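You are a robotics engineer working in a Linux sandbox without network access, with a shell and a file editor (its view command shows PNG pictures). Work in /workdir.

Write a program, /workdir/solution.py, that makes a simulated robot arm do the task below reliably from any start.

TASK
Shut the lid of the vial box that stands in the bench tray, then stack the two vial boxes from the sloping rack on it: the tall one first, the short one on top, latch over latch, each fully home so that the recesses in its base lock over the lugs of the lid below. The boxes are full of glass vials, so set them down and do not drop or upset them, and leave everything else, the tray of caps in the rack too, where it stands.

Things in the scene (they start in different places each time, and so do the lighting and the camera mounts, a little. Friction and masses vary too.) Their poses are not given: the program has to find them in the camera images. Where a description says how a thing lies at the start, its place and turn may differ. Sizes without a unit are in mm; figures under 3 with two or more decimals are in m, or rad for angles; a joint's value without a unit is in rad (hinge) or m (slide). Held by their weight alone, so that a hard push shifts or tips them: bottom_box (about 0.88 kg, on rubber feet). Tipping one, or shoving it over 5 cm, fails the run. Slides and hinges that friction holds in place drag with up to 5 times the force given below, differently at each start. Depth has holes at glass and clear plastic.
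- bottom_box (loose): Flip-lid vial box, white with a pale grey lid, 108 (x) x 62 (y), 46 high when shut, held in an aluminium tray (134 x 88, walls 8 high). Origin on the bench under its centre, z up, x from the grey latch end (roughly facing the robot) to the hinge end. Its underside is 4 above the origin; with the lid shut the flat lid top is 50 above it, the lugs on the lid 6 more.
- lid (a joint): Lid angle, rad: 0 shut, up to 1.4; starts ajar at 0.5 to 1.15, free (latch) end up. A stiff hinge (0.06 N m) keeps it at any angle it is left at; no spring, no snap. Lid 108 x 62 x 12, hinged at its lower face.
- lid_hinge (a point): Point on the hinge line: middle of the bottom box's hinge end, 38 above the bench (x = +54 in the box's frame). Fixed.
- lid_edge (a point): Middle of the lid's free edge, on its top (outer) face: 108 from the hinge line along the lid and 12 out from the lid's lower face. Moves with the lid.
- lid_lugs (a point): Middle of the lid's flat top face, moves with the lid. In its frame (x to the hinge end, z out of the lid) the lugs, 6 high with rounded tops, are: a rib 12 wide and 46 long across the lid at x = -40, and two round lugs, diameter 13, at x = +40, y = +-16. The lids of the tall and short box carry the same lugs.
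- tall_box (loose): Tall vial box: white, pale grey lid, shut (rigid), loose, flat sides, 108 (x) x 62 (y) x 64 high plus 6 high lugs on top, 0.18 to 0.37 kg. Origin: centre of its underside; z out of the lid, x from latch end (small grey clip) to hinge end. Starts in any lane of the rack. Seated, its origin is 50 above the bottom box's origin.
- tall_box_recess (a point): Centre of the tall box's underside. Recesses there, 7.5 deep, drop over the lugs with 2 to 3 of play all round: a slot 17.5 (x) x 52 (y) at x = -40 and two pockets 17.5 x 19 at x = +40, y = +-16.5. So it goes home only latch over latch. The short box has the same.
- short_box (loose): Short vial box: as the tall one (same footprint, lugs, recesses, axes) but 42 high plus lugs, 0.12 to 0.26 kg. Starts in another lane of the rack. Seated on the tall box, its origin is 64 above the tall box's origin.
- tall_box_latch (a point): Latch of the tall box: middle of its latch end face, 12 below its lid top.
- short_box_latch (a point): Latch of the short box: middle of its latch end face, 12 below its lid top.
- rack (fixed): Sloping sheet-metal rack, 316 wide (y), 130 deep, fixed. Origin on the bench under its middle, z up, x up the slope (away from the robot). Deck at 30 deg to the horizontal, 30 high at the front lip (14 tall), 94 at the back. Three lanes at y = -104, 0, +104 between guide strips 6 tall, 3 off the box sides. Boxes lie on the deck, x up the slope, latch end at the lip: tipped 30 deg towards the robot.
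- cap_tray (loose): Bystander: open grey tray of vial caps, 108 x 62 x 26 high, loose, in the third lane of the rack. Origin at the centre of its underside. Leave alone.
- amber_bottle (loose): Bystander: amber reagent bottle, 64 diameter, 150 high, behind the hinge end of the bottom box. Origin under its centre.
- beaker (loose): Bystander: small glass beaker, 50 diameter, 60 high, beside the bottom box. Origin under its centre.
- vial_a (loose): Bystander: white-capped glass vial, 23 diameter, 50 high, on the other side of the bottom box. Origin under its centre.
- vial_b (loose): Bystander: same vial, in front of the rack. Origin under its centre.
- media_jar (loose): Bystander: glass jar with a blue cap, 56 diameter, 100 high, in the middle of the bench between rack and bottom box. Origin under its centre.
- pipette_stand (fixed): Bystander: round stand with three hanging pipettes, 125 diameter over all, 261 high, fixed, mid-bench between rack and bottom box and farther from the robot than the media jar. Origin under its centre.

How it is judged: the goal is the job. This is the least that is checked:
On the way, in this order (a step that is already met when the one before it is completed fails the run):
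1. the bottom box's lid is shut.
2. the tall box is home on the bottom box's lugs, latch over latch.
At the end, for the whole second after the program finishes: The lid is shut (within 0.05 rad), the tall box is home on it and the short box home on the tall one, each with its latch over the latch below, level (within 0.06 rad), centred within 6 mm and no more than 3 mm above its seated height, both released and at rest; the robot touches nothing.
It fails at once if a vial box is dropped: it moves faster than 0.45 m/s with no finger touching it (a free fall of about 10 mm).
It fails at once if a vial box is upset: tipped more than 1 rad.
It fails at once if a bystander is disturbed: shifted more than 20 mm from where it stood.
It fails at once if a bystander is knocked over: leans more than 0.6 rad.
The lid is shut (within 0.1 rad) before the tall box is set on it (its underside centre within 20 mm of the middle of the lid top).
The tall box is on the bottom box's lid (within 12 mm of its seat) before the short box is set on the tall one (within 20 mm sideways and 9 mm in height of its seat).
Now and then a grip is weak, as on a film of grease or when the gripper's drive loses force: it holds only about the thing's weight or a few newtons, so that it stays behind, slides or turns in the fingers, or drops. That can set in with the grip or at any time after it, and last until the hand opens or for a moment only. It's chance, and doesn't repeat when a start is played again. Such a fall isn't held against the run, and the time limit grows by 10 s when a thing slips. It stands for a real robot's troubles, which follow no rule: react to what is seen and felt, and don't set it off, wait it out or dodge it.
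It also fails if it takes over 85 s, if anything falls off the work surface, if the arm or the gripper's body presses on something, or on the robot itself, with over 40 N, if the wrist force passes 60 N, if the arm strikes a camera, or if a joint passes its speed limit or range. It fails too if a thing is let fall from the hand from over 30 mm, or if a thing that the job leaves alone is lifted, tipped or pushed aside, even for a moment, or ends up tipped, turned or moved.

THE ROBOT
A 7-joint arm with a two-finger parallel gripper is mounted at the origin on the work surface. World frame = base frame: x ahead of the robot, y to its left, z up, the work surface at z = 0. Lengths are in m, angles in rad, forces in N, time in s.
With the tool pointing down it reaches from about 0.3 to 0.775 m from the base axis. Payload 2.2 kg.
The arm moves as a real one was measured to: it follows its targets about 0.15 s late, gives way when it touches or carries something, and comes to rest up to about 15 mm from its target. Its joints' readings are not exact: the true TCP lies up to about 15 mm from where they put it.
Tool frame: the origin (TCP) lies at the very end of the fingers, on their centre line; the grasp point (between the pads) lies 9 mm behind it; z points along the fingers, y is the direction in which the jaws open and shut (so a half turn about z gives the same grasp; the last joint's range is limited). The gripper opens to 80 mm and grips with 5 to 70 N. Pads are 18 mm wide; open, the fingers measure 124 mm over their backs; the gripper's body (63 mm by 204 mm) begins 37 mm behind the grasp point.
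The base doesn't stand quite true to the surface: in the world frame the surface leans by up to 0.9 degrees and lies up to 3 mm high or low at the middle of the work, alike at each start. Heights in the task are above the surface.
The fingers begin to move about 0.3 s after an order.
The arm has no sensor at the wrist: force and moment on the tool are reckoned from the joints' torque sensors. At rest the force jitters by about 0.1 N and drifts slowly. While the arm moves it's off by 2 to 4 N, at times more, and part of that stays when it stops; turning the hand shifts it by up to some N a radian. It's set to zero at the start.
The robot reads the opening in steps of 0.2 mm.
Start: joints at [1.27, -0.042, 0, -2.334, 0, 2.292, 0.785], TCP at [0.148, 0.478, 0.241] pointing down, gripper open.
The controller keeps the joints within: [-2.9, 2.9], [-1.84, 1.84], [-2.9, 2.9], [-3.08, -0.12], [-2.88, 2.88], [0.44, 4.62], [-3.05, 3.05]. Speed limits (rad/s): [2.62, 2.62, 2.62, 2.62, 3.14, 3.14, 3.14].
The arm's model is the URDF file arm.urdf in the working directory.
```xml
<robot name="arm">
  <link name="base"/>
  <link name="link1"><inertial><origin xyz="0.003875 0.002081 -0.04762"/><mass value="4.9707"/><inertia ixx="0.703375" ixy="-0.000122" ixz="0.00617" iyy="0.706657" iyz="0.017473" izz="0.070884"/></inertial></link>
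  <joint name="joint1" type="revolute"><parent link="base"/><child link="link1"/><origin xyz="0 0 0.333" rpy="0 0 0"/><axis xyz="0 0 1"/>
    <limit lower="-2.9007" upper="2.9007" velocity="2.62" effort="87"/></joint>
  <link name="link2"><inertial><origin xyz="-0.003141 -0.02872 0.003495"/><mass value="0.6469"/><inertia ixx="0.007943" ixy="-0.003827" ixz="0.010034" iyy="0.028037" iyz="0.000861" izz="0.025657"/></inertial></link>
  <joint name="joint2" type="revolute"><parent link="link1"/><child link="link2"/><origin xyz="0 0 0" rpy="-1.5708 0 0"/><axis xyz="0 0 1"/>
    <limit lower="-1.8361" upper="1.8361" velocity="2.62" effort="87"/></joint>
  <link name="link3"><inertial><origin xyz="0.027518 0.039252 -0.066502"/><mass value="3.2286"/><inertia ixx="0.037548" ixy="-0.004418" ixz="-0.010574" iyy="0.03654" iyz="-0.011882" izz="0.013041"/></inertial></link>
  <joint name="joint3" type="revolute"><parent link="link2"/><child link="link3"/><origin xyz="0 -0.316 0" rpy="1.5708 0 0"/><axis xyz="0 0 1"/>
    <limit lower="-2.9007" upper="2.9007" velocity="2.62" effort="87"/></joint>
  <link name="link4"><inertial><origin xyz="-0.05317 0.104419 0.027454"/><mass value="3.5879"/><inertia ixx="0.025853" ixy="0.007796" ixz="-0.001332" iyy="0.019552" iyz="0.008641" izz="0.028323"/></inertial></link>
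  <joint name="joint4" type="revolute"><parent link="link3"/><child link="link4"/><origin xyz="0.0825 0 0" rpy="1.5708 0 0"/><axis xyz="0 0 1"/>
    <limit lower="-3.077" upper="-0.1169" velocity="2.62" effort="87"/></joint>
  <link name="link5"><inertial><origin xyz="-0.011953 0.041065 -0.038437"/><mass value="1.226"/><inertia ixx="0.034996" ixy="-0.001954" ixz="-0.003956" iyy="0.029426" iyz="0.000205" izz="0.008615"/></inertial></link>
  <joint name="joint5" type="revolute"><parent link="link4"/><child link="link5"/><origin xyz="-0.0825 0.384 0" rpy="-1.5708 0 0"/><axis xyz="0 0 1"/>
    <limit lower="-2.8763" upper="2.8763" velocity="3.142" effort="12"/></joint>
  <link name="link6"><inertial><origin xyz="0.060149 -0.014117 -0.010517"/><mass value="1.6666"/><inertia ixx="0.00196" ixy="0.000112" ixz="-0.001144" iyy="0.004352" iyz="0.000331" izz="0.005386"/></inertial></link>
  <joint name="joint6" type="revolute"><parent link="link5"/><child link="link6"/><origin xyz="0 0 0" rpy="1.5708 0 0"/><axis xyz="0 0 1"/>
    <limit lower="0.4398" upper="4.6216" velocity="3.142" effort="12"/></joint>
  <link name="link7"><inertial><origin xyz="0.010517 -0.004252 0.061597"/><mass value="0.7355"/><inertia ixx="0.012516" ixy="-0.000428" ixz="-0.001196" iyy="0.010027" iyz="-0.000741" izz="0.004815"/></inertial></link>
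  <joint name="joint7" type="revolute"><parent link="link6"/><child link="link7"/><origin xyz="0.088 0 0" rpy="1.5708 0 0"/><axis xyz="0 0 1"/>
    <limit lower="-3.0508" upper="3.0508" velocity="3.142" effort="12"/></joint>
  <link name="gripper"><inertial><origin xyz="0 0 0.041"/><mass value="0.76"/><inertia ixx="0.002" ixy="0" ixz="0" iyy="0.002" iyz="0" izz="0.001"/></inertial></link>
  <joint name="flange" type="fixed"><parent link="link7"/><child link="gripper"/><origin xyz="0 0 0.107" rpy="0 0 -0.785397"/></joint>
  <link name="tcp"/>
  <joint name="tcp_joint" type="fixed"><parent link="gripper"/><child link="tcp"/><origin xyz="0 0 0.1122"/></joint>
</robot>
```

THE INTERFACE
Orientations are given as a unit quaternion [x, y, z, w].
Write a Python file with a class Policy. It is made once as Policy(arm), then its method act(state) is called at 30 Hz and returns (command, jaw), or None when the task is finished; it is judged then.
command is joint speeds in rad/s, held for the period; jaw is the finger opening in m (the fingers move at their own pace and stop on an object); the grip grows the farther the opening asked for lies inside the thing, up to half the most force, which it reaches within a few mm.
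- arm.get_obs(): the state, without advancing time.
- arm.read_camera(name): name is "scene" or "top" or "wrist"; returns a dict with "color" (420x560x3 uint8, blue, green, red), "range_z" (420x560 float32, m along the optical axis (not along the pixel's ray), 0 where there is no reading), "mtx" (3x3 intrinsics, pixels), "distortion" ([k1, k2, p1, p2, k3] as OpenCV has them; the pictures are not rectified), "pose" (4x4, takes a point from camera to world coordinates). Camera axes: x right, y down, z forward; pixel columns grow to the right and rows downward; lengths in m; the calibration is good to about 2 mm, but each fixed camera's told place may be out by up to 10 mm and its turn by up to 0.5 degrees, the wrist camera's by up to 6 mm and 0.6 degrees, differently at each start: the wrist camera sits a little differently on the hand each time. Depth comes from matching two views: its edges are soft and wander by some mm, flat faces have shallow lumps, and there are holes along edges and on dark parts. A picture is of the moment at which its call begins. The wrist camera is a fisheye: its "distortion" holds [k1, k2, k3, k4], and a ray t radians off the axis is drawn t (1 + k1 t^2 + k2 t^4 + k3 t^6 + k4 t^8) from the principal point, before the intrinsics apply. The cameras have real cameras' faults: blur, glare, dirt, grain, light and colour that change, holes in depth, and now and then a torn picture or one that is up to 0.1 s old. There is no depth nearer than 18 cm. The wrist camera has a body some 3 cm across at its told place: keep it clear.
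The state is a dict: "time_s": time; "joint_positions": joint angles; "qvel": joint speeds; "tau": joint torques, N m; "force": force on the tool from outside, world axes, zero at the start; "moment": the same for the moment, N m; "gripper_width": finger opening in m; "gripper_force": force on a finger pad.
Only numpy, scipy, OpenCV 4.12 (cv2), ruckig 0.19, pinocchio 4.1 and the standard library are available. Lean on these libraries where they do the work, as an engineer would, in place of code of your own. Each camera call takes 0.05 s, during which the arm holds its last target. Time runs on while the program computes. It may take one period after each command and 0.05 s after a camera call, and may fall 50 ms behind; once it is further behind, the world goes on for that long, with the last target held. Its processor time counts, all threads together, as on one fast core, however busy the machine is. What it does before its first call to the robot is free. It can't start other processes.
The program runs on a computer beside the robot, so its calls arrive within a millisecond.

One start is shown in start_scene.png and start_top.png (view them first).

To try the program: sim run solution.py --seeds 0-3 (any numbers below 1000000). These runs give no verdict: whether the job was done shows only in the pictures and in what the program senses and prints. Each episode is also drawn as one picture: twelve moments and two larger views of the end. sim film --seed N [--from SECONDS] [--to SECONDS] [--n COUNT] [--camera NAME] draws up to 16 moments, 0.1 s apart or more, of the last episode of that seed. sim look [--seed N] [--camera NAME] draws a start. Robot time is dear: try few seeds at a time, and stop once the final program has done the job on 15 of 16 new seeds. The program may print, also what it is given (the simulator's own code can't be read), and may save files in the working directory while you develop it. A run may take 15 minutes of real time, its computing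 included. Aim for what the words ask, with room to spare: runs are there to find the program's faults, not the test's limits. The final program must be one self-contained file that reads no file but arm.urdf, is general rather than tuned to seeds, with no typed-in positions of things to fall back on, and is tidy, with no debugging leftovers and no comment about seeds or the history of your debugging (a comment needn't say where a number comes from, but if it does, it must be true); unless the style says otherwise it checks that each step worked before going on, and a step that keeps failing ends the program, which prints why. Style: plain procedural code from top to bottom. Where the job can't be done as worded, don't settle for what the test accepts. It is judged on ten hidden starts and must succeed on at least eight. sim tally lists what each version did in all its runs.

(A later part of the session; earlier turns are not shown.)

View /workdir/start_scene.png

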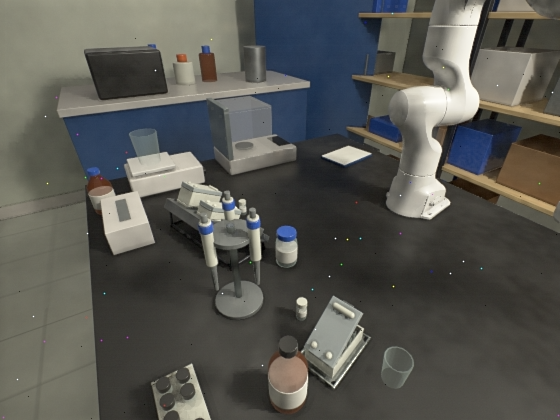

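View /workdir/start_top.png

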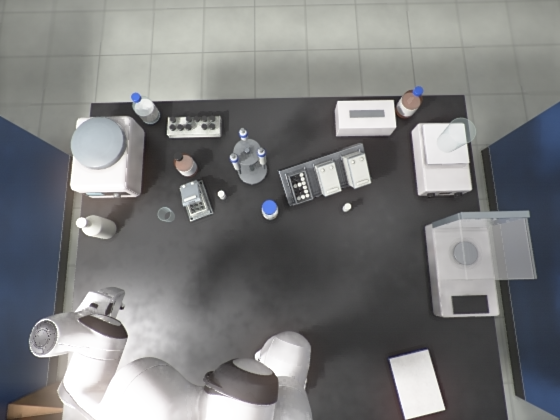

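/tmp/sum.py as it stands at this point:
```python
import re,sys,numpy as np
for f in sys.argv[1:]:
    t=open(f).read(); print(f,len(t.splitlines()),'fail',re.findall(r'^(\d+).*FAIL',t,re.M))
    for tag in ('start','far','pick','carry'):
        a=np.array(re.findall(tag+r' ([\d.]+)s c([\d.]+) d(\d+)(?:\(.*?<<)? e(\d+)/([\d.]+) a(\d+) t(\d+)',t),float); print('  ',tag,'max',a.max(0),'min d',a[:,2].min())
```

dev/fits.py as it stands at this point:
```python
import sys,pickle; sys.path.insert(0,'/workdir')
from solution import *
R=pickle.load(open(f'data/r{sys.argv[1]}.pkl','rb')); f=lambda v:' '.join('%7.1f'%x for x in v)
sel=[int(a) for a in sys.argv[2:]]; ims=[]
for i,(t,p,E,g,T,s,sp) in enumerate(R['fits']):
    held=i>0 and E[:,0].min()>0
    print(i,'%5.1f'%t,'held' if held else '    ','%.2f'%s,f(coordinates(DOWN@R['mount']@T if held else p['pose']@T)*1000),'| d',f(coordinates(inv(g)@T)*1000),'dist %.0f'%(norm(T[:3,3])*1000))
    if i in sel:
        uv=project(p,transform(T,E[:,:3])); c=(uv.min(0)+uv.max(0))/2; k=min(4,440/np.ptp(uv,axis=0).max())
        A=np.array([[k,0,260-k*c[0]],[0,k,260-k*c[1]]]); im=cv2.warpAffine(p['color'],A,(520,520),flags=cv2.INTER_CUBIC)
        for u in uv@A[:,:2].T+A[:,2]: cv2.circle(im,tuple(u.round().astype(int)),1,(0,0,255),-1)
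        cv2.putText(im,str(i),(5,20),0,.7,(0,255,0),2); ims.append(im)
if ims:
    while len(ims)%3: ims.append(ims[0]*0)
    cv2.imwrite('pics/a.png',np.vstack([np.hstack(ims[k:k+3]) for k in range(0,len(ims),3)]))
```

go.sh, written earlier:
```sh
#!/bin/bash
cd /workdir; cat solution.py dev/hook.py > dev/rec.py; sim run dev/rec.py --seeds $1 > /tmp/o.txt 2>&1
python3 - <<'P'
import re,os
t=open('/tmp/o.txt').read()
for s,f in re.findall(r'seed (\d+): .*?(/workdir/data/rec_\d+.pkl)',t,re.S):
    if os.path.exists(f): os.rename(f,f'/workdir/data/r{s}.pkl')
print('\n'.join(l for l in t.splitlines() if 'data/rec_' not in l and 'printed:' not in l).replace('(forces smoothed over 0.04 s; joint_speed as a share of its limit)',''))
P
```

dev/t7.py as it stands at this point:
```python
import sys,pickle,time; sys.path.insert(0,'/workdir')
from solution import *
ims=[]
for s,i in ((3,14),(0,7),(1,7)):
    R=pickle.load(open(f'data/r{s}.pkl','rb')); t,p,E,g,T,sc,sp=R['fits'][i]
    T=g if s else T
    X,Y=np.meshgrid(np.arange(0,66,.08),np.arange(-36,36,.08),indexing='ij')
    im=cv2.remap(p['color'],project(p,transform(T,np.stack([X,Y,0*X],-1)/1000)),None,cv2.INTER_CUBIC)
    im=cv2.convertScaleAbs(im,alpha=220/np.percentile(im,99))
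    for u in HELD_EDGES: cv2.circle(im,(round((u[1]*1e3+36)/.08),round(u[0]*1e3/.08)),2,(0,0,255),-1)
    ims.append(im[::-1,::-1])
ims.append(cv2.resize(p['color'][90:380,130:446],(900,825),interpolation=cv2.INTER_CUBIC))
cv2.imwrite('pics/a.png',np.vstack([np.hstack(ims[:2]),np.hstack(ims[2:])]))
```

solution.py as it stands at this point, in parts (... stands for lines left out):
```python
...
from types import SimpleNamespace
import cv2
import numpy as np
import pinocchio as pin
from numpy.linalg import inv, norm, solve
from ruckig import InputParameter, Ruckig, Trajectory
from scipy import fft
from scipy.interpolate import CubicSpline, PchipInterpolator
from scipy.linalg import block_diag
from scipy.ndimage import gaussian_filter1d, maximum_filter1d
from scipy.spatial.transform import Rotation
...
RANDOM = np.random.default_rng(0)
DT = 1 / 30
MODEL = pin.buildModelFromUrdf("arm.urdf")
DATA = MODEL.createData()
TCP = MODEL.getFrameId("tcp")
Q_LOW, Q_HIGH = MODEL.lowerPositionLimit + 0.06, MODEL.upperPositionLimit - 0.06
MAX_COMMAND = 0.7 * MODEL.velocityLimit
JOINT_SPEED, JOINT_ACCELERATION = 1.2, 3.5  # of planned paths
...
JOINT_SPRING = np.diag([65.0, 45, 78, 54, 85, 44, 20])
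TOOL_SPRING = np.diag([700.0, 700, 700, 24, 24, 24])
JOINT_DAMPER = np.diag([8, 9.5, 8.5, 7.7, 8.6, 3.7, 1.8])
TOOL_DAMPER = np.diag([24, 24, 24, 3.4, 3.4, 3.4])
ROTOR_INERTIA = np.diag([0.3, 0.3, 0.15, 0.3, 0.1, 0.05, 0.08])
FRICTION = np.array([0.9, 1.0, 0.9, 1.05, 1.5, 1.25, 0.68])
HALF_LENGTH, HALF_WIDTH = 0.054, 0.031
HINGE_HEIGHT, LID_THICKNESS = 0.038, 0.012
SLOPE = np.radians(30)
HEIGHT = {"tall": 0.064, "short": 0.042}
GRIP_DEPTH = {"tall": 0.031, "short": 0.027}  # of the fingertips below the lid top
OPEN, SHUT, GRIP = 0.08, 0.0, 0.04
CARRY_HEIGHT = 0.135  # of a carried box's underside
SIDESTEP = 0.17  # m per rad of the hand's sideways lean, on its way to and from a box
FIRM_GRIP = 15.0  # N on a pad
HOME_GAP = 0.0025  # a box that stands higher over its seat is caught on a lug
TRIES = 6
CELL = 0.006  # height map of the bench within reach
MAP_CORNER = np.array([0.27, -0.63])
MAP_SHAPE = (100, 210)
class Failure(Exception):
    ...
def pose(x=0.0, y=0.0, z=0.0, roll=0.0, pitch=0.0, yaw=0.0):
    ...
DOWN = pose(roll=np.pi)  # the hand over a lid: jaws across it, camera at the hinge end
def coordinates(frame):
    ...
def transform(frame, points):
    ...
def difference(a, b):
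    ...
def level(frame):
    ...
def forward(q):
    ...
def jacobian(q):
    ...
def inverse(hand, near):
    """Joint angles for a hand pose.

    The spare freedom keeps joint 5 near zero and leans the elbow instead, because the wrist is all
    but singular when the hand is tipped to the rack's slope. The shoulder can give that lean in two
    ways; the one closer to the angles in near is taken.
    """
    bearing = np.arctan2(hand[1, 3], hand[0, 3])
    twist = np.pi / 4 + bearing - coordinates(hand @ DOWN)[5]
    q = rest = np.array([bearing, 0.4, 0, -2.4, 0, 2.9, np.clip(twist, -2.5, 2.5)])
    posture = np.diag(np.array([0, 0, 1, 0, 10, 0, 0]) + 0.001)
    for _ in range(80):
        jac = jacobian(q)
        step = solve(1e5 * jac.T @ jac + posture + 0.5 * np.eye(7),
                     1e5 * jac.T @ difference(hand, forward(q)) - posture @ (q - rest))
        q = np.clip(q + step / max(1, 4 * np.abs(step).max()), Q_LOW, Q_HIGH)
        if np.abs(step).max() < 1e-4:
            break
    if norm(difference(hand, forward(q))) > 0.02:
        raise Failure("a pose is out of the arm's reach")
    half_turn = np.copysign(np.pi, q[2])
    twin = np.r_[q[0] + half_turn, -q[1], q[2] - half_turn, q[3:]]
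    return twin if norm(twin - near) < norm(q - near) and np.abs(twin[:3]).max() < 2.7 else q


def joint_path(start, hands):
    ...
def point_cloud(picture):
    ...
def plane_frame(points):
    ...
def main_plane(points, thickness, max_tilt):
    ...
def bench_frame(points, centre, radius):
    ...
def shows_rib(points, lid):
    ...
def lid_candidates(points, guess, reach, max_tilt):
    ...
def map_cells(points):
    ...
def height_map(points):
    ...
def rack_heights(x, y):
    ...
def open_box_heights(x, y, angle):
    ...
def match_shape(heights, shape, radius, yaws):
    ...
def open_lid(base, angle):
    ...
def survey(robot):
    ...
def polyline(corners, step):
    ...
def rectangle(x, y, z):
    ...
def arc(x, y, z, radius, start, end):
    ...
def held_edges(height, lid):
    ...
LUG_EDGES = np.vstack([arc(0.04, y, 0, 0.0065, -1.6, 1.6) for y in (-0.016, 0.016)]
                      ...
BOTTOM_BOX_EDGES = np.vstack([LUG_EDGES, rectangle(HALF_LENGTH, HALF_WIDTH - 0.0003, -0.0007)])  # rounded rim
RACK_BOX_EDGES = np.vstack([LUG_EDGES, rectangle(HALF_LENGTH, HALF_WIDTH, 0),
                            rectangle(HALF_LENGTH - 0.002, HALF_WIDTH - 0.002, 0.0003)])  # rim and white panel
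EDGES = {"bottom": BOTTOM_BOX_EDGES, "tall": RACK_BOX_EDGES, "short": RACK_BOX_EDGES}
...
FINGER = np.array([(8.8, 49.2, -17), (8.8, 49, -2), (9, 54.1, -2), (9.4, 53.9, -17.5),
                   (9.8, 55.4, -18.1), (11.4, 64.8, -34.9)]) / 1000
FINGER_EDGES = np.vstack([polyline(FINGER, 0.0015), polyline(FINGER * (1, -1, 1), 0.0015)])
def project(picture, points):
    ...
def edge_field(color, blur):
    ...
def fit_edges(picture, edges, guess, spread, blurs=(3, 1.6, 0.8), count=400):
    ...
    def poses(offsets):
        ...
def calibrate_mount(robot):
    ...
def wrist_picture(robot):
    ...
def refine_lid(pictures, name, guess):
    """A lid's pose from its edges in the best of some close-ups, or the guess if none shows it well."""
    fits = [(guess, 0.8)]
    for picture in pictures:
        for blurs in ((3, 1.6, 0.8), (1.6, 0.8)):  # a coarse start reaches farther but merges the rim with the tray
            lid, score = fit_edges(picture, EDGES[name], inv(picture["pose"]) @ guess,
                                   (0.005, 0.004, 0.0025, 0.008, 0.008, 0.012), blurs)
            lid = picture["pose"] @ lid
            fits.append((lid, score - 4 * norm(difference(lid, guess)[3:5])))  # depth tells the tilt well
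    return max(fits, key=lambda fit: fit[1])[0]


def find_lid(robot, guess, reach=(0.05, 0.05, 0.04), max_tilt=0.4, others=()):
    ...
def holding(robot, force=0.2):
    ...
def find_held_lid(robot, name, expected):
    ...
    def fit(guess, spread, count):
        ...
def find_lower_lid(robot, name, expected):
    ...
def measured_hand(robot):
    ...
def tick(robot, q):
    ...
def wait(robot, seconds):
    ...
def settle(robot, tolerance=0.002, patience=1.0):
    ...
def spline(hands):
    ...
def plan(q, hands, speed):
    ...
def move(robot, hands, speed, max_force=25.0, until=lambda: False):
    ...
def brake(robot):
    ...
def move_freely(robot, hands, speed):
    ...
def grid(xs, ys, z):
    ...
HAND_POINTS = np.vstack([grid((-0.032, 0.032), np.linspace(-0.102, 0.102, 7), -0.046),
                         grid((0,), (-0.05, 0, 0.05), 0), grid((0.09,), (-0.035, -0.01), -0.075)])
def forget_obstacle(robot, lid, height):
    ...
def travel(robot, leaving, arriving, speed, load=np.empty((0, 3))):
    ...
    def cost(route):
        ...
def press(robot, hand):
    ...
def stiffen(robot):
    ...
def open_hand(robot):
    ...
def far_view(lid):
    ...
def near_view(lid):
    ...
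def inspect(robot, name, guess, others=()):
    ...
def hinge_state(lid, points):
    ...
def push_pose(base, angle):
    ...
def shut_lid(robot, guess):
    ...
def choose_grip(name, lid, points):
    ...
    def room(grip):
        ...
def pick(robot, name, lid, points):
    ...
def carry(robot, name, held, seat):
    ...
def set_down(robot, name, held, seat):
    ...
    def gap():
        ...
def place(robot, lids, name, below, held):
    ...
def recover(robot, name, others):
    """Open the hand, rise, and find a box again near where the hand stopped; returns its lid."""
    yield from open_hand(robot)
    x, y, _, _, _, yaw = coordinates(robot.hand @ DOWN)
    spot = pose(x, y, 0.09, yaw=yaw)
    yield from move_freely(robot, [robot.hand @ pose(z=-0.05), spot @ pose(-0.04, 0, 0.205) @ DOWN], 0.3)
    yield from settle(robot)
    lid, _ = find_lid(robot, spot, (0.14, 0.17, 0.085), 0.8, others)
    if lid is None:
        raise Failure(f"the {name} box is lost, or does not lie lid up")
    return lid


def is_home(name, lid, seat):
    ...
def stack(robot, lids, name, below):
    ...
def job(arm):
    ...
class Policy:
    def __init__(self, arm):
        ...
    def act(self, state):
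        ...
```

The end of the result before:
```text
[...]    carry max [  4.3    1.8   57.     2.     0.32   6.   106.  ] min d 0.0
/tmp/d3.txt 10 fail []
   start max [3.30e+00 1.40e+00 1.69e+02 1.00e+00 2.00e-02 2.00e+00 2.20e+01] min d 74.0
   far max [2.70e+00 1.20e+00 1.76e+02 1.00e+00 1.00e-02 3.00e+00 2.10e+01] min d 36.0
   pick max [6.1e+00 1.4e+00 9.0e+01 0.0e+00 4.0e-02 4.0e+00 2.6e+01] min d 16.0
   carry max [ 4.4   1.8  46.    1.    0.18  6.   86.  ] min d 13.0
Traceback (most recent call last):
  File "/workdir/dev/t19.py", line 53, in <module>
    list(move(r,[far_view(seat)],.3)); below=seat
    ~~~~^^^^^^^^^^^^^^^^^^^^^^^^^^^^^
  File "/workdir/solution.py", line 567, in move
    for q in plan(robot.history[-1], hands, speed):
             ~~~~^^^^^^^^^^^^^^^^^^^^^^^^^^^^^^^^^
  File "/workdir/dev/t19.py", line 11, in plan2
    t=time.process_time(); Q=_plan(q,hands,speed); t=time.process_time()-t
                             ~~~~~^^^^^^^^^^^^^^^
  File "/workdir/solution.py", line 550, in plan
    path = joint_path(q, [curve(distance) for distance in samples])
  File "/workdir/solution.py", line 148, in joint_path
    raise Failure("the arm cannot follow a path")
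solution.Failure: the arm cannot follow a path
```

```bash
cd /workdir && python3 - <<'E'
s=open('solution.py').read()
def rep(a,b):
    global s
    assert s.count(a)==1,a
    s=s.replace(a,b)
rep('''    return twin if norm(twin - near) < norm(q - near) and np.abs(twin[:3]).max() < 2.7 else q
''','''    if np.abs(twin[:3]).max() > 2.5:
        return q
    return min(q, twin, key=lambda angles: norm((angles - near)[:3] * (1, 2, 1)))
''')
open('solution.py','w').write(s)
E
export OMP_NUM_THREADS=1; (python3 dev/t19.py > /tmp/d0.txt & F="(-0.03,0,0)" python3 dev/t19.py > /tmp/d1.txt & F="(0,0.24,0)" python3 dev/t19.py > /tmp/d2.txt & F="(0,-0.24,0)" python3 dev/t19.py > /tmp/d3.txt & wait); grep -E "^(204|210|214|219|220|221|224|225)|FAIL" /tmp/d0.txt | sed 's/start.*| far\(.*\)| far/\1 |/'; python3 /tmp/sum.py /tmp/d?.txt | grep -v "start\|far"; grep FAIL /tmp/d?.txt
```

```text
204  2.7s c0.9 d71 e1/0.01 a2 t11 pick 4.4s c1.3 d29 e0/0.00 a4 t14 carry 4.1s c1.2 d39 e1/0.14 a3 t36  | 2.2s c1.0 d96 e1/0.00 a2 t9 pick 5.4s c1.4 d41 e0/0.05 a4 t18 carry 3.5s c1.3 d38 e1/0.08 a4 t22
210  2.0s c1.2 d115 e0/0.00 a2 t12 pick 5.3s c1.3 d33 e0/0.01 a3 t15 carry 3.2s c1.8 d31 e1/0.06 a4 t25  | 2.1s c1.2 d103 e0/0.00 a2 t13 pick 4.7s c1.3 d42 e0/0.01 a4 t17 carry 3.2s c1.3 d36 e1/0.08 a4 t30
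214  1.5s c0.8 d88 e0/0.00 a2 t14 pick 5.4s c1.4 d33 e0/0.11 a4 t24 carry 2.7s c1.6 d31 e0/0.08 a4 t29  | 1.7s c0.8 d102 e0/0.00 a2 t12 pick 4.8s c1.4 d48 e0/0.08 a4 t21 carry 2.9s c1.3 d41 e1/0.05 a4 t20
219  2.3s c1.2 d48 e0/0.01 a3 t21 pick 4.8s c1.3 d29 e0/0.01 a4 t18 carry 3.6s c1.4 d34 e1/0.10 a3 t47  | 2.1s c1.3 d60 e0/0.00 a3 t11 pick 5.7s c1.3 d74 e0/0.07 a3 t24 carry 3.6s c1.5 d44 e1/0.09 a4 t91
220  2.3s c1.1 d89 e1/0.00 a2 t13 pick 4.7s c1.3 d33 e0/0.01 a4 t10 carry 3.5s c1.4 d35 e1/0.10 a3 t38  | 2.0s c1.2 d115 e0/0.00 a2 t15 pick 5.5s c1.3 d48 e0/0.05 a3 t25 carry 3.4s c1.4 d38 e1/0.07 a4 t43
221  2.1s c1.1 d97 e0/0.00 a2 t11 pick 5.3s c1.3 d31 e0/0.01 a4 t15 carry 3.7s c1.3 d31 e1/0.09 a4 t24  | 2.3s c1.1 d104 e1/0.00 a2 t15 pick 4.9s c1.3 d89 e0/0.02 a4 t25 carry 3.6s c1.3 d48 e1/0.10 a3 t32
224  1.3s c0.9 d129 e0/0.00 a2 t8 pick 5.5s c1.4 d64 e0/0.13 a3 t21 carry 2.6s c1.5 d39 e0/0.08 a4 t23  | 1.8s c0.9 d134 e0/0.00 a2 t12 pick 4.9s c1.4 d45 e0/0.09 a4 t19 carry 3.0s c1.3 d38 e1/0.06 a4 t26
225  2.2s c1.2 d97 e0/0.00 a3 t10 pick 5.7s c1.7 d22 e0/0.10 a4 t28 carry 3.8s c1.4 d32 e1/0.13 a4 t31  | 2.5s c1.2 d101 e1/0.00 a2 t12 pick 4.3s c1.3 d43 e0/0.00 a4 t17 carry 3.7s c1.2 d39 e1/0.12 a3 t29
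/tmp/d0.txt 41 fail []
   pick max [ 5.7   1.8  95.    0.    0.13  4.   28.  ] min d 10.0
   carry max [  4.2    1.8   57.     1.     0.16   6.   107.  ] min d 10.0
/tmp/d1.txt 41 fail []
   pick max [  5.9    1.8  110.     0.     0.16   4.    28.  ] min d 0.0
   carry max [  4.2    1.8   49.     1.     0.18   6.   101.  ] min d 0.0
/tmp/d2.txt 41 fail []
   pick max [  8.6    1.8  116.     2.     0.36   4.    54.  ] min d 0.0
   carry max [  4.3    1.8   57.     2.     0.25   6.   104.  ] min d 0.0
/tmp/d3.txt 41 fail []
   pick max [  6.7    1.8  116.     0.     0.25   4.    36.  ] min d 0.0
   carry max [  4.4    1.8   49.     2.     0.27   6.   114.  ] min d 0.0
```

```bash
cd /workdir && cat > dev/t21.py <<'E'
import sys,pickle,glob; sys.path.insert(0,'/workdir')
import solution as S
from solution import *
np.set_printoptions(precision=2,suppress=True,linewidth=200)
LAY=[pickle.load(open(f,'rb'))[0] for f in sorted(glob.glob('data/lay/s*.pkl'))]
pol=lambda l:(norm(l[:2,3]),np.arctan2(l[1,3],l[0,3]),coordinates(l)[5]-np.arctan2(l[1,3],l[0,3]))
for n in ('tall','short','bottom'): a=np.array([pol(L[n]) for L in LAY]); print(n,a.min(0),a.max(0))
rng=np.random.default_rng(int(sys.argv[1])); bad=0
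for k in range(60):
    q=np.array([1.27,-0.042,0,-2.334,0,2.292,0.785])
    r=SimpleNamespace(hand=forward(q),history=(q,)*4,target=q,sag=np.zeros(7),trim=np.zeros(7),firm=True,jaw=OPEN,obstacles=np.zeros((0,3)))
    r.arm=SimpleNamespace(get_obs=lambda:dict(joint_positions=r.history[-3],qvel=(r.history[-3]-r.history[-4])/DT,force=np.zeros(3),gripper_width=.08,gripper_force=30))
    sg=rng.choice([-1,1]); n=rng.choice(['tall','short'])
    def mk(rad,b,y,z,p): return pose(rad*np.cos(b),rad*np.sin(b),z,0,p,b+y)
    P=(rng.choice([rng.uniform(.41,.5),rng.uniform(.41,.74)]),sg*rng.uniform(.1,.85),-sg*rng.uniform(-.5,1.1)); lid=mk(*P,0.112 if n=='tall' else .093,-SLOPE)
    B=(rng.uniform(.44,.72),-sg*rng.uniform(.2,.8),sg*rng.uniform(-.5,1.1)); base=mk(*B,0,0); a=rng.uniform(.5,1.15)
    seat=open_lid(base,0)@pose(z=.064 if n=='tall' else .106); off=pose(z=-GRIP_DEPTH[n])@DOWN; held=inv(off)
    S.find_held_lid=lambda *a:held; S.wrist_picture=lambda r:0; S.refine_lid=lambda p,n,l:l; S.choose_grip=lambda *a:off; S.find_lid=lambda *a,**k:(lid,0)
    sw=[push_pose(base,x) for x in np.linspace(a+.2,.08,8)]
    steps=[('t0',lambda:travel(r,[],[far_view(open_lid(base,a))],.4)),('pre',lambda:move(r,[pose(z=.05)@sw[0],sw[0]],.2)),('swing',lambda:move(r,sw[1:],.06)),('insp',lambda:inspect(r,'bottom',open_lid(base,0))),
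      ('far',lambda:travel(r,[],[far_view(lid)],.4)),('pick',lambda:pick(r,n,lid,0)),('rec',lambda:recover(r,n,[])),('far',lambda:travel(r,[],[far_view(lid)],.4)),('pick',lambda:pick(r,n,lid,0)),('carry',lambda:carry(r,n,held,seat)),('set',lambda:set_down(r,n,held,seat)),('insp',lambda:inspect(r,n,seat))]
    for tag,g in steps:
        try:
            Q=[r.history[-1]]*2
            for c,_ in g(): Q.append(r.history[-1])
            acc=np.abs(np.diff(Q,2,axis=0)).max()/DT**2
            if len(Q)*DT>7 or acc>9: print('slow',tag,'%.1fs a%.0f'%(len(Q)*DT,acc),np.array(P),np.array(B))
        except Failure as e: print('FAIL',tag,e,n,np.array(P),np.array(B)); bad+=1; break
print('bad',bad)
E
export OMP_NUM_THREADS=1; for i in 1 2 3; do python3 dev/t21.py $i > /tmp/k$i.txt 2>&1 & done; wait; cat /tmp/k1.txt; tail -n +4 /tmp/k2.txt /tmp/k3.txt
```

```text
tall [ 0.45 -0.72 -1.04] [0.69 0.88 1.1 ]
short [ 0.47 -0.75 -1.  ] [0.7  0.76 1.15]
bottom [ 0.48 -0.69 -0.95] [0.68 0.69 0.88]
FAIL rec the arm cannot follow a path short [ 0.41 -0.64  0.13] [0.52 0.78 0.08]
bad 1
==> /tmp/k2.txt <==
slow pick 7.2s a3 [ 0.41  0.26 -0.2 ] [ 0.52 -0.57 -0.04]
FAIL rec the arm cannot follow a path tall [ 0.41  0.26 -0.2 ] [ 0.52 -0.57 -0.04]
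slow pick 7.3s a3 [ 0.42 -0.17 -0.26] [ 0.45  0.57 -0.29]
FAIL rec the arm cannot follow a path tall [ 0.42 -0.17 -0.26] [ 0.45  0.57 -0.29]
FAIL rec the arm cannot follow a path tall [ 0.41 -0.73  0.32] [0.46 0.33 0.09]
bad 3

==> /tmp/k3.txt <==
FAIL rec the arm cannot follow a path tall [0.41 0.84 0.12] [ 0.51 -0.32  0.46]
slow pick 7.8s a4 [ 0.46 -0.78 -0.47] [0.63 0.4  0.28]
slow pick 7.8s a4 [ 0.46 -0.78 -0.47] [0.63 0.4  0.28]
FAIL rec the arm cannot follow a path short [ 0.42 -0.47  0.18] [0.62 0.66 0.39]
bad 2
```

```bash
cd /workdir && python3 - <<'E'
s=open('solution.py').read()
def rep(a,b):
    global s
    assert s.count(a)==1,a
    s=s.replace(a,b)
rep('''    x, y, _, _, _, yaw = coordinates(robot.hand @ DOWN)
    spot = pose(x, y, 0.09, yaw=yaw)
    yield from move_freely(robot, [robot.hand @ pose(z=-0.05), spot''','''    x, y, _, lean, _, yaw = coordinates(robot.hand @ DOWN)
    spot = pose(x, y, 0.09, yaw=yaw) @ pose(y=-SIDESTEP * lean)
    yield from move_freely(robot, [pose(z=0.025) @ robot.hand @ pose(z=-0.025), spot''')
open('solution.py','w').write(s)
E
export OMP_NUM_THREADS=1; for i in 1 2 3; do python3 dev/t21.py $i > /tmp/k$i.txt 2>&1 & done; wait; tail -qn +4 /tmp/k[123].txt; dev/go.sh 210; dev/go.sh 221; dev/go.sh 224
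```

```text
bad 0
slow pick 7.2s a3 [ 0.41  0.26 -0.2 ] [ 0.52 -0.57 -0.04]
slow pick 7.2s a3 [ 0.41  0.26 -0.2 ] [ 0.52 -0.57 -0.04]
slow pick 7.3s a3 [ 0.42 -0.17 -0.26] [ 0.45  0.57 -0.29]
slow pick 7.3s a3 [ 0.42 -0.17 -0.26] [ 0.45  0.57 -0.29]
bad 0
slow pick 7.8s a4 [ 0.46 -0.78 -0.47] [0.63 0.4  0.28]
slow pick 7.8s a4 [ 0.46 -0.78 -0.47] [0.63 0.4  0.28]
bad 0
seed 210: ran (48.47 s, 2.53 s of it while the program computed)
  peaks : {'wrist_N': 12.25, 'joint_speed': 0.5}
      2.8 lid angle 0.515 rad
      9.3 lid angle -0.003 rad
     11.5 DEV grip [  0.   0. -31.  -0.  -0.   0.]
     21.1 DEV lower [ 0.9  0.2 -0.1  0.1  0.   0.7] score 1.24 0.05s
     24.8 the tall box stands 0.3 mm over its seat
     28.0 tall box: 2.3, -0.1, 0.7 mm from its seat, tilted 0.007, turned -0.002 rad
     30.3 DEV grip [  0.   0. -27.  -0.  -0.   0.]
     40.0 DEV lower [ 0.6  0.5  0.1  0.  -0.  -2.6] score 1.27 0.17s
     43.8 the short box stands -0.2 mm over its seat
     47.1 short box: 1.4, -0.8, -0.1 mm from its seat, tilted 0.003, turned -0.001 rad
     47.1 done: the lid is shut and both boxes are home
seed 210 drawn, picture: /workdir/pics/film_88_210.png
1 run
seed 221: ran (52.15 s, 2.52 s of it while the program computed)
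  peaks : {'wrist_N': 15.98, 'joint_speed': 0.5}
      3.8 lid angle 1.101 rad
     11.2 lid angle 0.000 rad
     13.5 DEV grip [  0.   0. -31.  -0.  -0.   0.]
     23.8 DEV lower [-0.1 -1.1  0.   0.1 -0.   9.1] score 1.36 0.05s
     27.4 the tall box stands -0.3 mm over its seat
     30.7 tall box: 1.4, -2.2, 0.8 mm from its seat, tilted 0.001, turned -0.003 rad
     33.3 DEV grip [  0.   0. -27.  -0.  -0.   0.]
     43.7 DEV lower [-0.4 -0.5  0.   0.  -0.1  1.2] score 1.21 0.10s
     47.5 the short box stands -0.6 mm over its seat
     50.7 short box: -0.9, -1.4, -0.2 mm from its seat, tilted 0.003, turned -0.003 rad
     50.7 done: the lid is shut and both boxes are home
seed 221 drawn, picture: /workdir/pics/film_89_221.png
1 run
seed 224: ran (49.33 s, 3.68 s of it while the program computed)
  peaks : {'wrist_N': 11.46, 'joint_speed': 0.45}
      2.8 lid angle 1.132 rad
     10.1 lid angle -0.017 rad
     11.7 DEV grip [  0.   0. -31.  -0.  -0.   0.]
     21.5 DEV lower [-0.  -0.6 -0.2  0.1  0.1 -6.2] score 1.20 0.05s
     25.1 the tall box stands -0.9 mm over its seat
     28.6 tall box: 1.8, -1.8, -0.9 mm from its seat, tilted 0.016, turned -0.003 rad
     30.5 DEV grip [  0.   0. -27.  -0.  -0.   0.]
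     41.0 DEV lower [ 0.  0. -0. -0.  0.  0.] score 1.03 0.39s
     44.6 the short box stands -0.2 mm over its seat
     48.0 short box: 1.4, -1.4, 0.0 mm from its seat, tilted 0.003, turned 0.001 rad
     48.0 done: the lid is shut and both boxes are home
seed 224 drawn, picture: /workdir/pics/film_90_224.png
1 run
```

```bash
cd /workdir && python3 dev/fits.py 224 1 2 24 | sed -n '1,6p;24,32p'; python3 - <<'E'
import pickle,numpy as np,sys
sys.path.insert(0,'.')
from solution import *
for s in (210,221,224):
    R=pickle.load(open(f'data/r{s}.pkl','rb')); L=R['log']
    H=[l[1] for l in L]; worst=[]
    for i in range(8,len(L)):
        if not L[i][2]: continue
        m=forward(L[i][0]['joint_positions'])[:3,3]
        P=np.array([h[:3,3] for h in H[i-8:i+1]]); P=np.vstack([np.linspace(a,b,10) for a,b in zip(P[:-1],P[1:])])
        worst.append((norm(P-m,axis=1).min(),L[i][0]['time_s']))
    worst.sort(reverse=True); print(s,[(round(w*1000,1),round(t,1)) for w,t in worst[:40:8]])
E
```

View /workdir/pics/a.png

```text
0   0.1      1.89   151.4   473.4   238.4 -3140.2     1.5  1271.9 | d    -2.8     4.3     0.6     1.4     2.8    -1.9 dist 125
1  10.0      1.22   523.0   146.9    52.9   -25.8   -40.2   372.6 | d    -0.9     2.9     0.9    -2.7   -16.3    11.7 dist 143
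2  10.0      1.22   523.1   146.9    52.9   -25.0   -40.0   372.7 | d    -0.8     2.9     0.9    -1.9   -16.1    11.9 dist 143
3  10.1      1.23   523.0   146.9    52.9   -24.9   -40.5   372.7 | d    -0.9     2.9     0.9    -1.8   -16.7    11.8 dist 143
4  10.1      1.23   523.1   146.9    53.0   -23.1   -39.8   372.6 | d    -0.8     2.9     0.9     0.1   -15.9    11.8 dist 143
5  14.2      1.07   472.1   -30.9   115.6   -10.1  -551.2  -245.6 | d    -4.2     4.7     1.2     4.5     2.2    29.4 dist 144
23  32.8      1.02   426.9  -237.5    98.6   -30.0  -550.5  -238.0 | d    -2.4     3.2     0.5     2.1    -2.6     1.2 dist 146
24  32.8      1.02   426.9  -237.5    98.6   -30.0  -550.3  -237.8 | d    -2.4     3.2     0.5     2.3    -2.4     1.4 dist 146
25  33.0      1.01   426.9  -237.6    98.6   -29.0  -550.1  -237.8 | d    -2.4     3.1     0.5     3.2    -2.2     1.4 dist 146
26  33.0      1.01   426.9  -237.6    98.6   -29.0  -550.4  -237.8 | d    -2.3     3.1     0.5     3.3    -2.5     1.4 dist 146
27  35.7 held 1.19    -0.7     0.1    26.9     7.0    -2.4     1.1 | d    -0.7     0.1    -0.1     7.0    -2.4     1.1 dist 107
28  35.8 held 1.20    -0.7     0.0    26.9     6.2    -2.9     2.0 | d    -0.7     0.0    -0.1     6.2    -2.9     2.0 dist 107
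29  37.0 held 1.24    -0.7     0.1    26.9    10.7    -3.4     1.2 | d     0.0     0.0     0.1     4.4    -0.5    -0.8 dist 107
30  40.1 held 1.08    -0.7     0.1    26.8    16.3    -4.2    -0.2 | d     0.0     0.0    -0.1     5.7    -0.8    -1.4 dist 107
31  40.3 held 1.10    -0.7     0.1    26.9    15.5    -3.2     0.1 | d     0.0     0.0    -0.1     4.9     0.2    -1.1 dist 107
210 [(np.float64(7.5), 37.5), (np.float64(6.5), 37.2), (np.float64(5.8), 37.3), (np.float64(5.1), 18.1), (np.float64(4.5), 31.9)]
221 [(np.float64(7.0), 40.2), (np.float64(5.7), 40.5), (np.float64(4.8), 35.0), (np.float64(4.3), 20.2), (np.float64(3.9), 21.1)]
224 [(np.float64(5.0), 37.5), (np.float64(4.6), 32.2), (np.float64(4.2), 7.6), (np.float64(4.0), 37.6), (np.float64(3.8), 27.3)]
```

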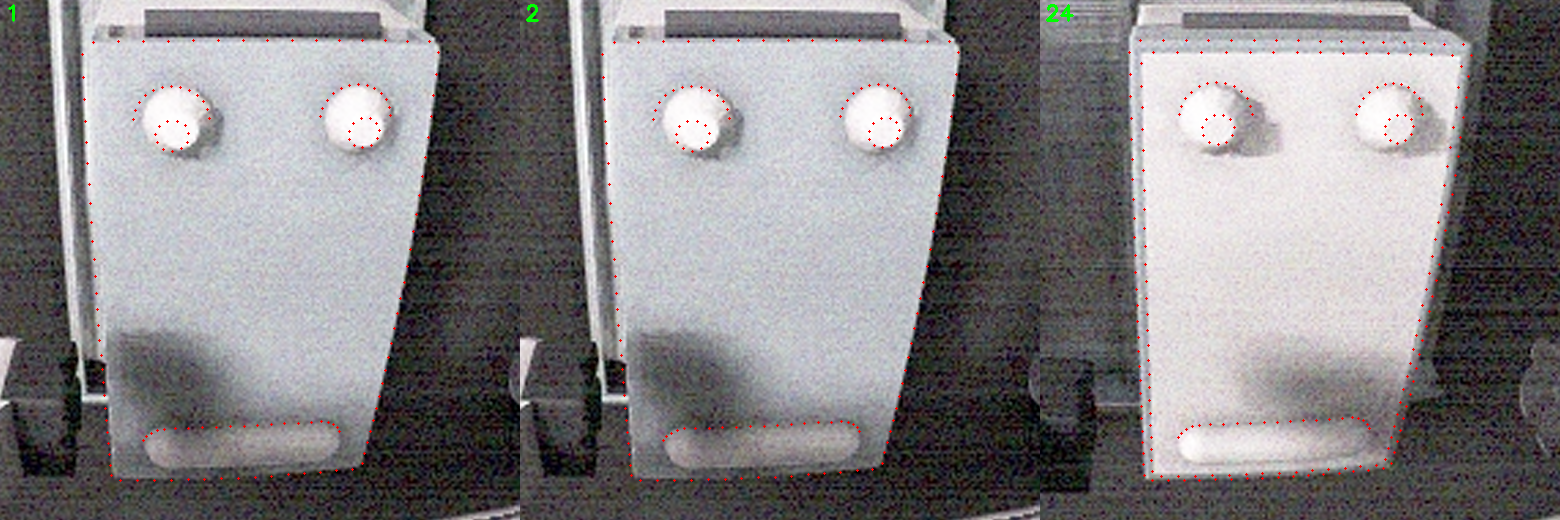

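```bash
cd /workdir && cat > dev/t22.py <<'E'
import sys,pickle,time; sys.path.insert(0,'/workdir')
from solution import *
f=lambda v:' '.join('%6.1f'%x for x in v)
n=0;D=[]
for s in (3,5,6,9,12,101,106,233,210,221,224):
    R=pickle.load(open(f'data/r{s}.pkl','rb')); seen=set()
    for i,(t,p,E,g,T,sc,sp) in enumerate(R['fits']):
        if i==0 or E[:,0].min()>0 or id(p) in seen: continue
        seen.add(id(p)); p['fields']={}; n+=1; o=[]
        for SP in ((0.005, 0.004, 0.0025, 0.008, 0.008, 0.012),(0.005, 0.004, 0.0025, 0.006, 0.003, 0.012)):
            F=[fit_edges(p,E,g,SP,b) for b in ((3,1.6,.8),(1.6,.8))]
            o.append(max(F,key=lambda x:x[1]-(4*norm(coordinates(inv(g)@x[0])[3:5]) if SP[4]>0.005 else 0)))
        d=coordinates(inv(o[0][0])@o[1][0]); D.append(coordinates(inv(g)@o[1][0]))
        if norm(d[:3])>0.0005 or norm(d[3:])>0.006: print(s,i,'%.2f %.2f'%(o[0][1],o[1][1]),f(coordinates(inv(g)@o[0][0])*1000),'|',f(coordinates(inv(g)@o[1][0])*1000))
print(n,np.abs(D).max(0)*1000)
E
python3 dev/t22.py
```

```text
6 12 1.18 1.17   -3.9    0.2    3.7    2.3    8.8   13.8 |   -3.8    0.3    3.9    1.4    2.8   14.6
224 1 1.22 1.16   -0.9    2.9    0.9   -2.9  -16.2   11.8 |   -1.1    2.7    0.6   -3.3   -5.9    9.1
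224 3 1.23 1.17   -0.8    2.9    0.9    0.3  -16.0   11.8 |   -0.9    2.8    0.7   -1.7   -5.6    9.9
124 [ 6.17903753  4.80051678  6.03257446  5.84667351  5.89310516 34.67531218]
```

```bash
cd /workdir && python3 - <<'E'
s=open('solution.py').read()
def rep(a,b):
    global s
    assert s.count(a)==1,a
    s=s.replace(a,b)
rep('''            lid = picture["pose"] @ lid
            fits.append((lid, score - 4 * norm(difference(lid, guess)[3:5])))  # depth tells the tilt well
''','''            fits.append((picture["pose"] @ lid, score))
''')
rep("(0.005, 0.004, 0.0025, 0.008, 0.008, 0.012), blurs)","(0.005, 0.004, 0.0025, 0.006, 0.003, 0.012), blurs)")
open('solution.py','w').write(s)
E
cat solution.py > dev/look.py && cat >> dev/look.py <<'E'

import pickle as _pk, time as _tm
_f=fit_edges; _m=match_shape; _S=[]; _M=[]
def fit_edges(*a):
    r=_f(*a); _S.append(round(r[1],2)); return r
def match_shape(*a):
    r=_m(*a); _M.append(round(r[0],2)); return r
class Policy:
    def __init__(s,arm): s.arm=arm
    def act(s,st):
        r=SimpleNamespace(arm=s.arm)
        try: calibrate_mount(r); lids=survey(r)
        except Failure as e: print('FAIL',e,_S,_M); return None
        f='/workdir/data/lay/%d.pkl'%_tm.time_ns(); _pk.dump((lids,r.obstacles.astype(np.float32)),open(f,'wb')); print(f,'mount',*_S,'rack',_M[0],'box',max(_M[1:5]),len(_M)//5)
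E
sim run dev/look.py --seeds 240-269 > /tmp/l.txt 2>&1; grep FAIL /tmp/l.txt; grep -o "mount.*" /tmp/l.txt | sort | tr '\n' ';'; python3 - <<'P'
import re,os
t=open('/tmp/l.txt').read()
for s,f in re.findall(r'seed (\d+): ran.*?(/workdir/data/lay/\d+.pkl)',t,re.S): os.rename(f,f'/workdir/data/lay/s{s}.pkl')
P
OMP_NUM_THREADS=1 python3 dev/t19.py $(seq 240 269) > /tmp/d0.txt; echo; grep -E "GRIP|<<|FAIL|ROOM" /tmp/d0.txt;  python3 /tmp/sum.py /tmp/d0.txt
```

```text
mount 1.75 rack 0.52 box 0.98 1;mount 1.76 rack 0.51 box 0.71 1;mount 1.76 rack 0.65 box 0.99 1;mount 1.77 rack 0.55 box 0.74 1;mount 1.83 rack 0.44 box 0.83 1;mount 1.84 rack 0.51 box 1.05 1;mount 1.89 rack 0.65 box 0.75 1;mount 1.93 rack 0.49 box 1.04 1;mount 1.93 rack 0.62 box 0.71 1;mount 1.94 rack 0.49 box 0.99 1;mount 1.94 rack 0.52 box 0.7 1;mount 1.94 rack 0.53 box 0.65 1;mount 1.94 rack 0.7 box 0.88 1;mount 1.95 rack 0.56 box 0.6 1;mount 1.95 rack 0.75 box 0.68 1;mount 1.96 rack 0.45 box 0.91 1;mount 1.96 rack 0.53 box 0.55 1;mount 1.96 rack 0.62 box 0.85 1;mount 1.96 rack 0.65 box 0.78 1;mount 1.96 rack 0.66 box 0.53 1;mount 1.97 rack 0.5 box 0.62 1;mount 1.97 rack 0.52 box 0.88 1;mount 1.97 rack 0.55 box 0.81 1;mount 1.97 rack 0.77 box 0.91 1;mount 1.98 rack 0.47 box 1.02 1;mount 1.98 rack 0.48 box 0.82 1;mount 2.01 rack 0.4 box 0.58 1;mount 2.01 rack 0.44 box 0.53 1;mount 2.01 rack 0.52 box 0.58 1;mount 2.01 rack 0.54 box 0.71 1;
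249 start 2.0s c0.8 d117 e0/0.00 a2 t14 | far 1.9s c0.8 d65 e0/0.00 a1 t14 pick 4.5s c1.3 d30 e0/0.00 a4 t15 carry 3.3s c1.4 d32 e1/0.09 a4 t32 | far 1.6s c0.7 d56 e0/0.00 a1 t14 pick 4.5s c1.3 d12(B 2.1)<< e0/0.01 a4 t15 carry 3.2s c1.3 d12(B 0.3)<< e1/0.10 a3 t41
262 start 2.0s c0.8 d176 e0/0.00 a2 t16 | far 2.7s c1.1 d56 e1/0.01 a2 t24 NO ROOM
263 start 3.2s c1.2 d67 e1/0.01 a2 t16 | far 2.5s c1.1 d44 e1/0.01 a2 t23 pick 4.5s c1.3 d65 e0/0.01 a4 t18 carry 4.0s c1.2 d30 e1/0.14 a3 t43 | far 2.0s c0.7 d46 e0/0.00 a2 t15 GRIP x-30 r-0.12 p-0.00 pick 5.2s c1.2 d19 e0/0.01 a4 t18 carry 3.5s c1.3 d20 e1/0.11 a3 t37
/tmp/d0.txt 30 fail []
   start max [3.30e+00 1.20e+00 1.87e+02 1.00e+00 2.00e-02 2.00e+00 2.40e+01] min d 57.0
   far max [2.70e+00 1.50e+00 1.65e+02 1.00e+00 1.00e-02 4.00e+00 2.50e+01] min d 34.0
   pick max [ 5.8   1.8  93.    0.    0.15  4.   32.  ] min d 12.0
   carry max [ 4.4   1.8  47.    1.    0.15  6.   72.  ] min d 12.0
```

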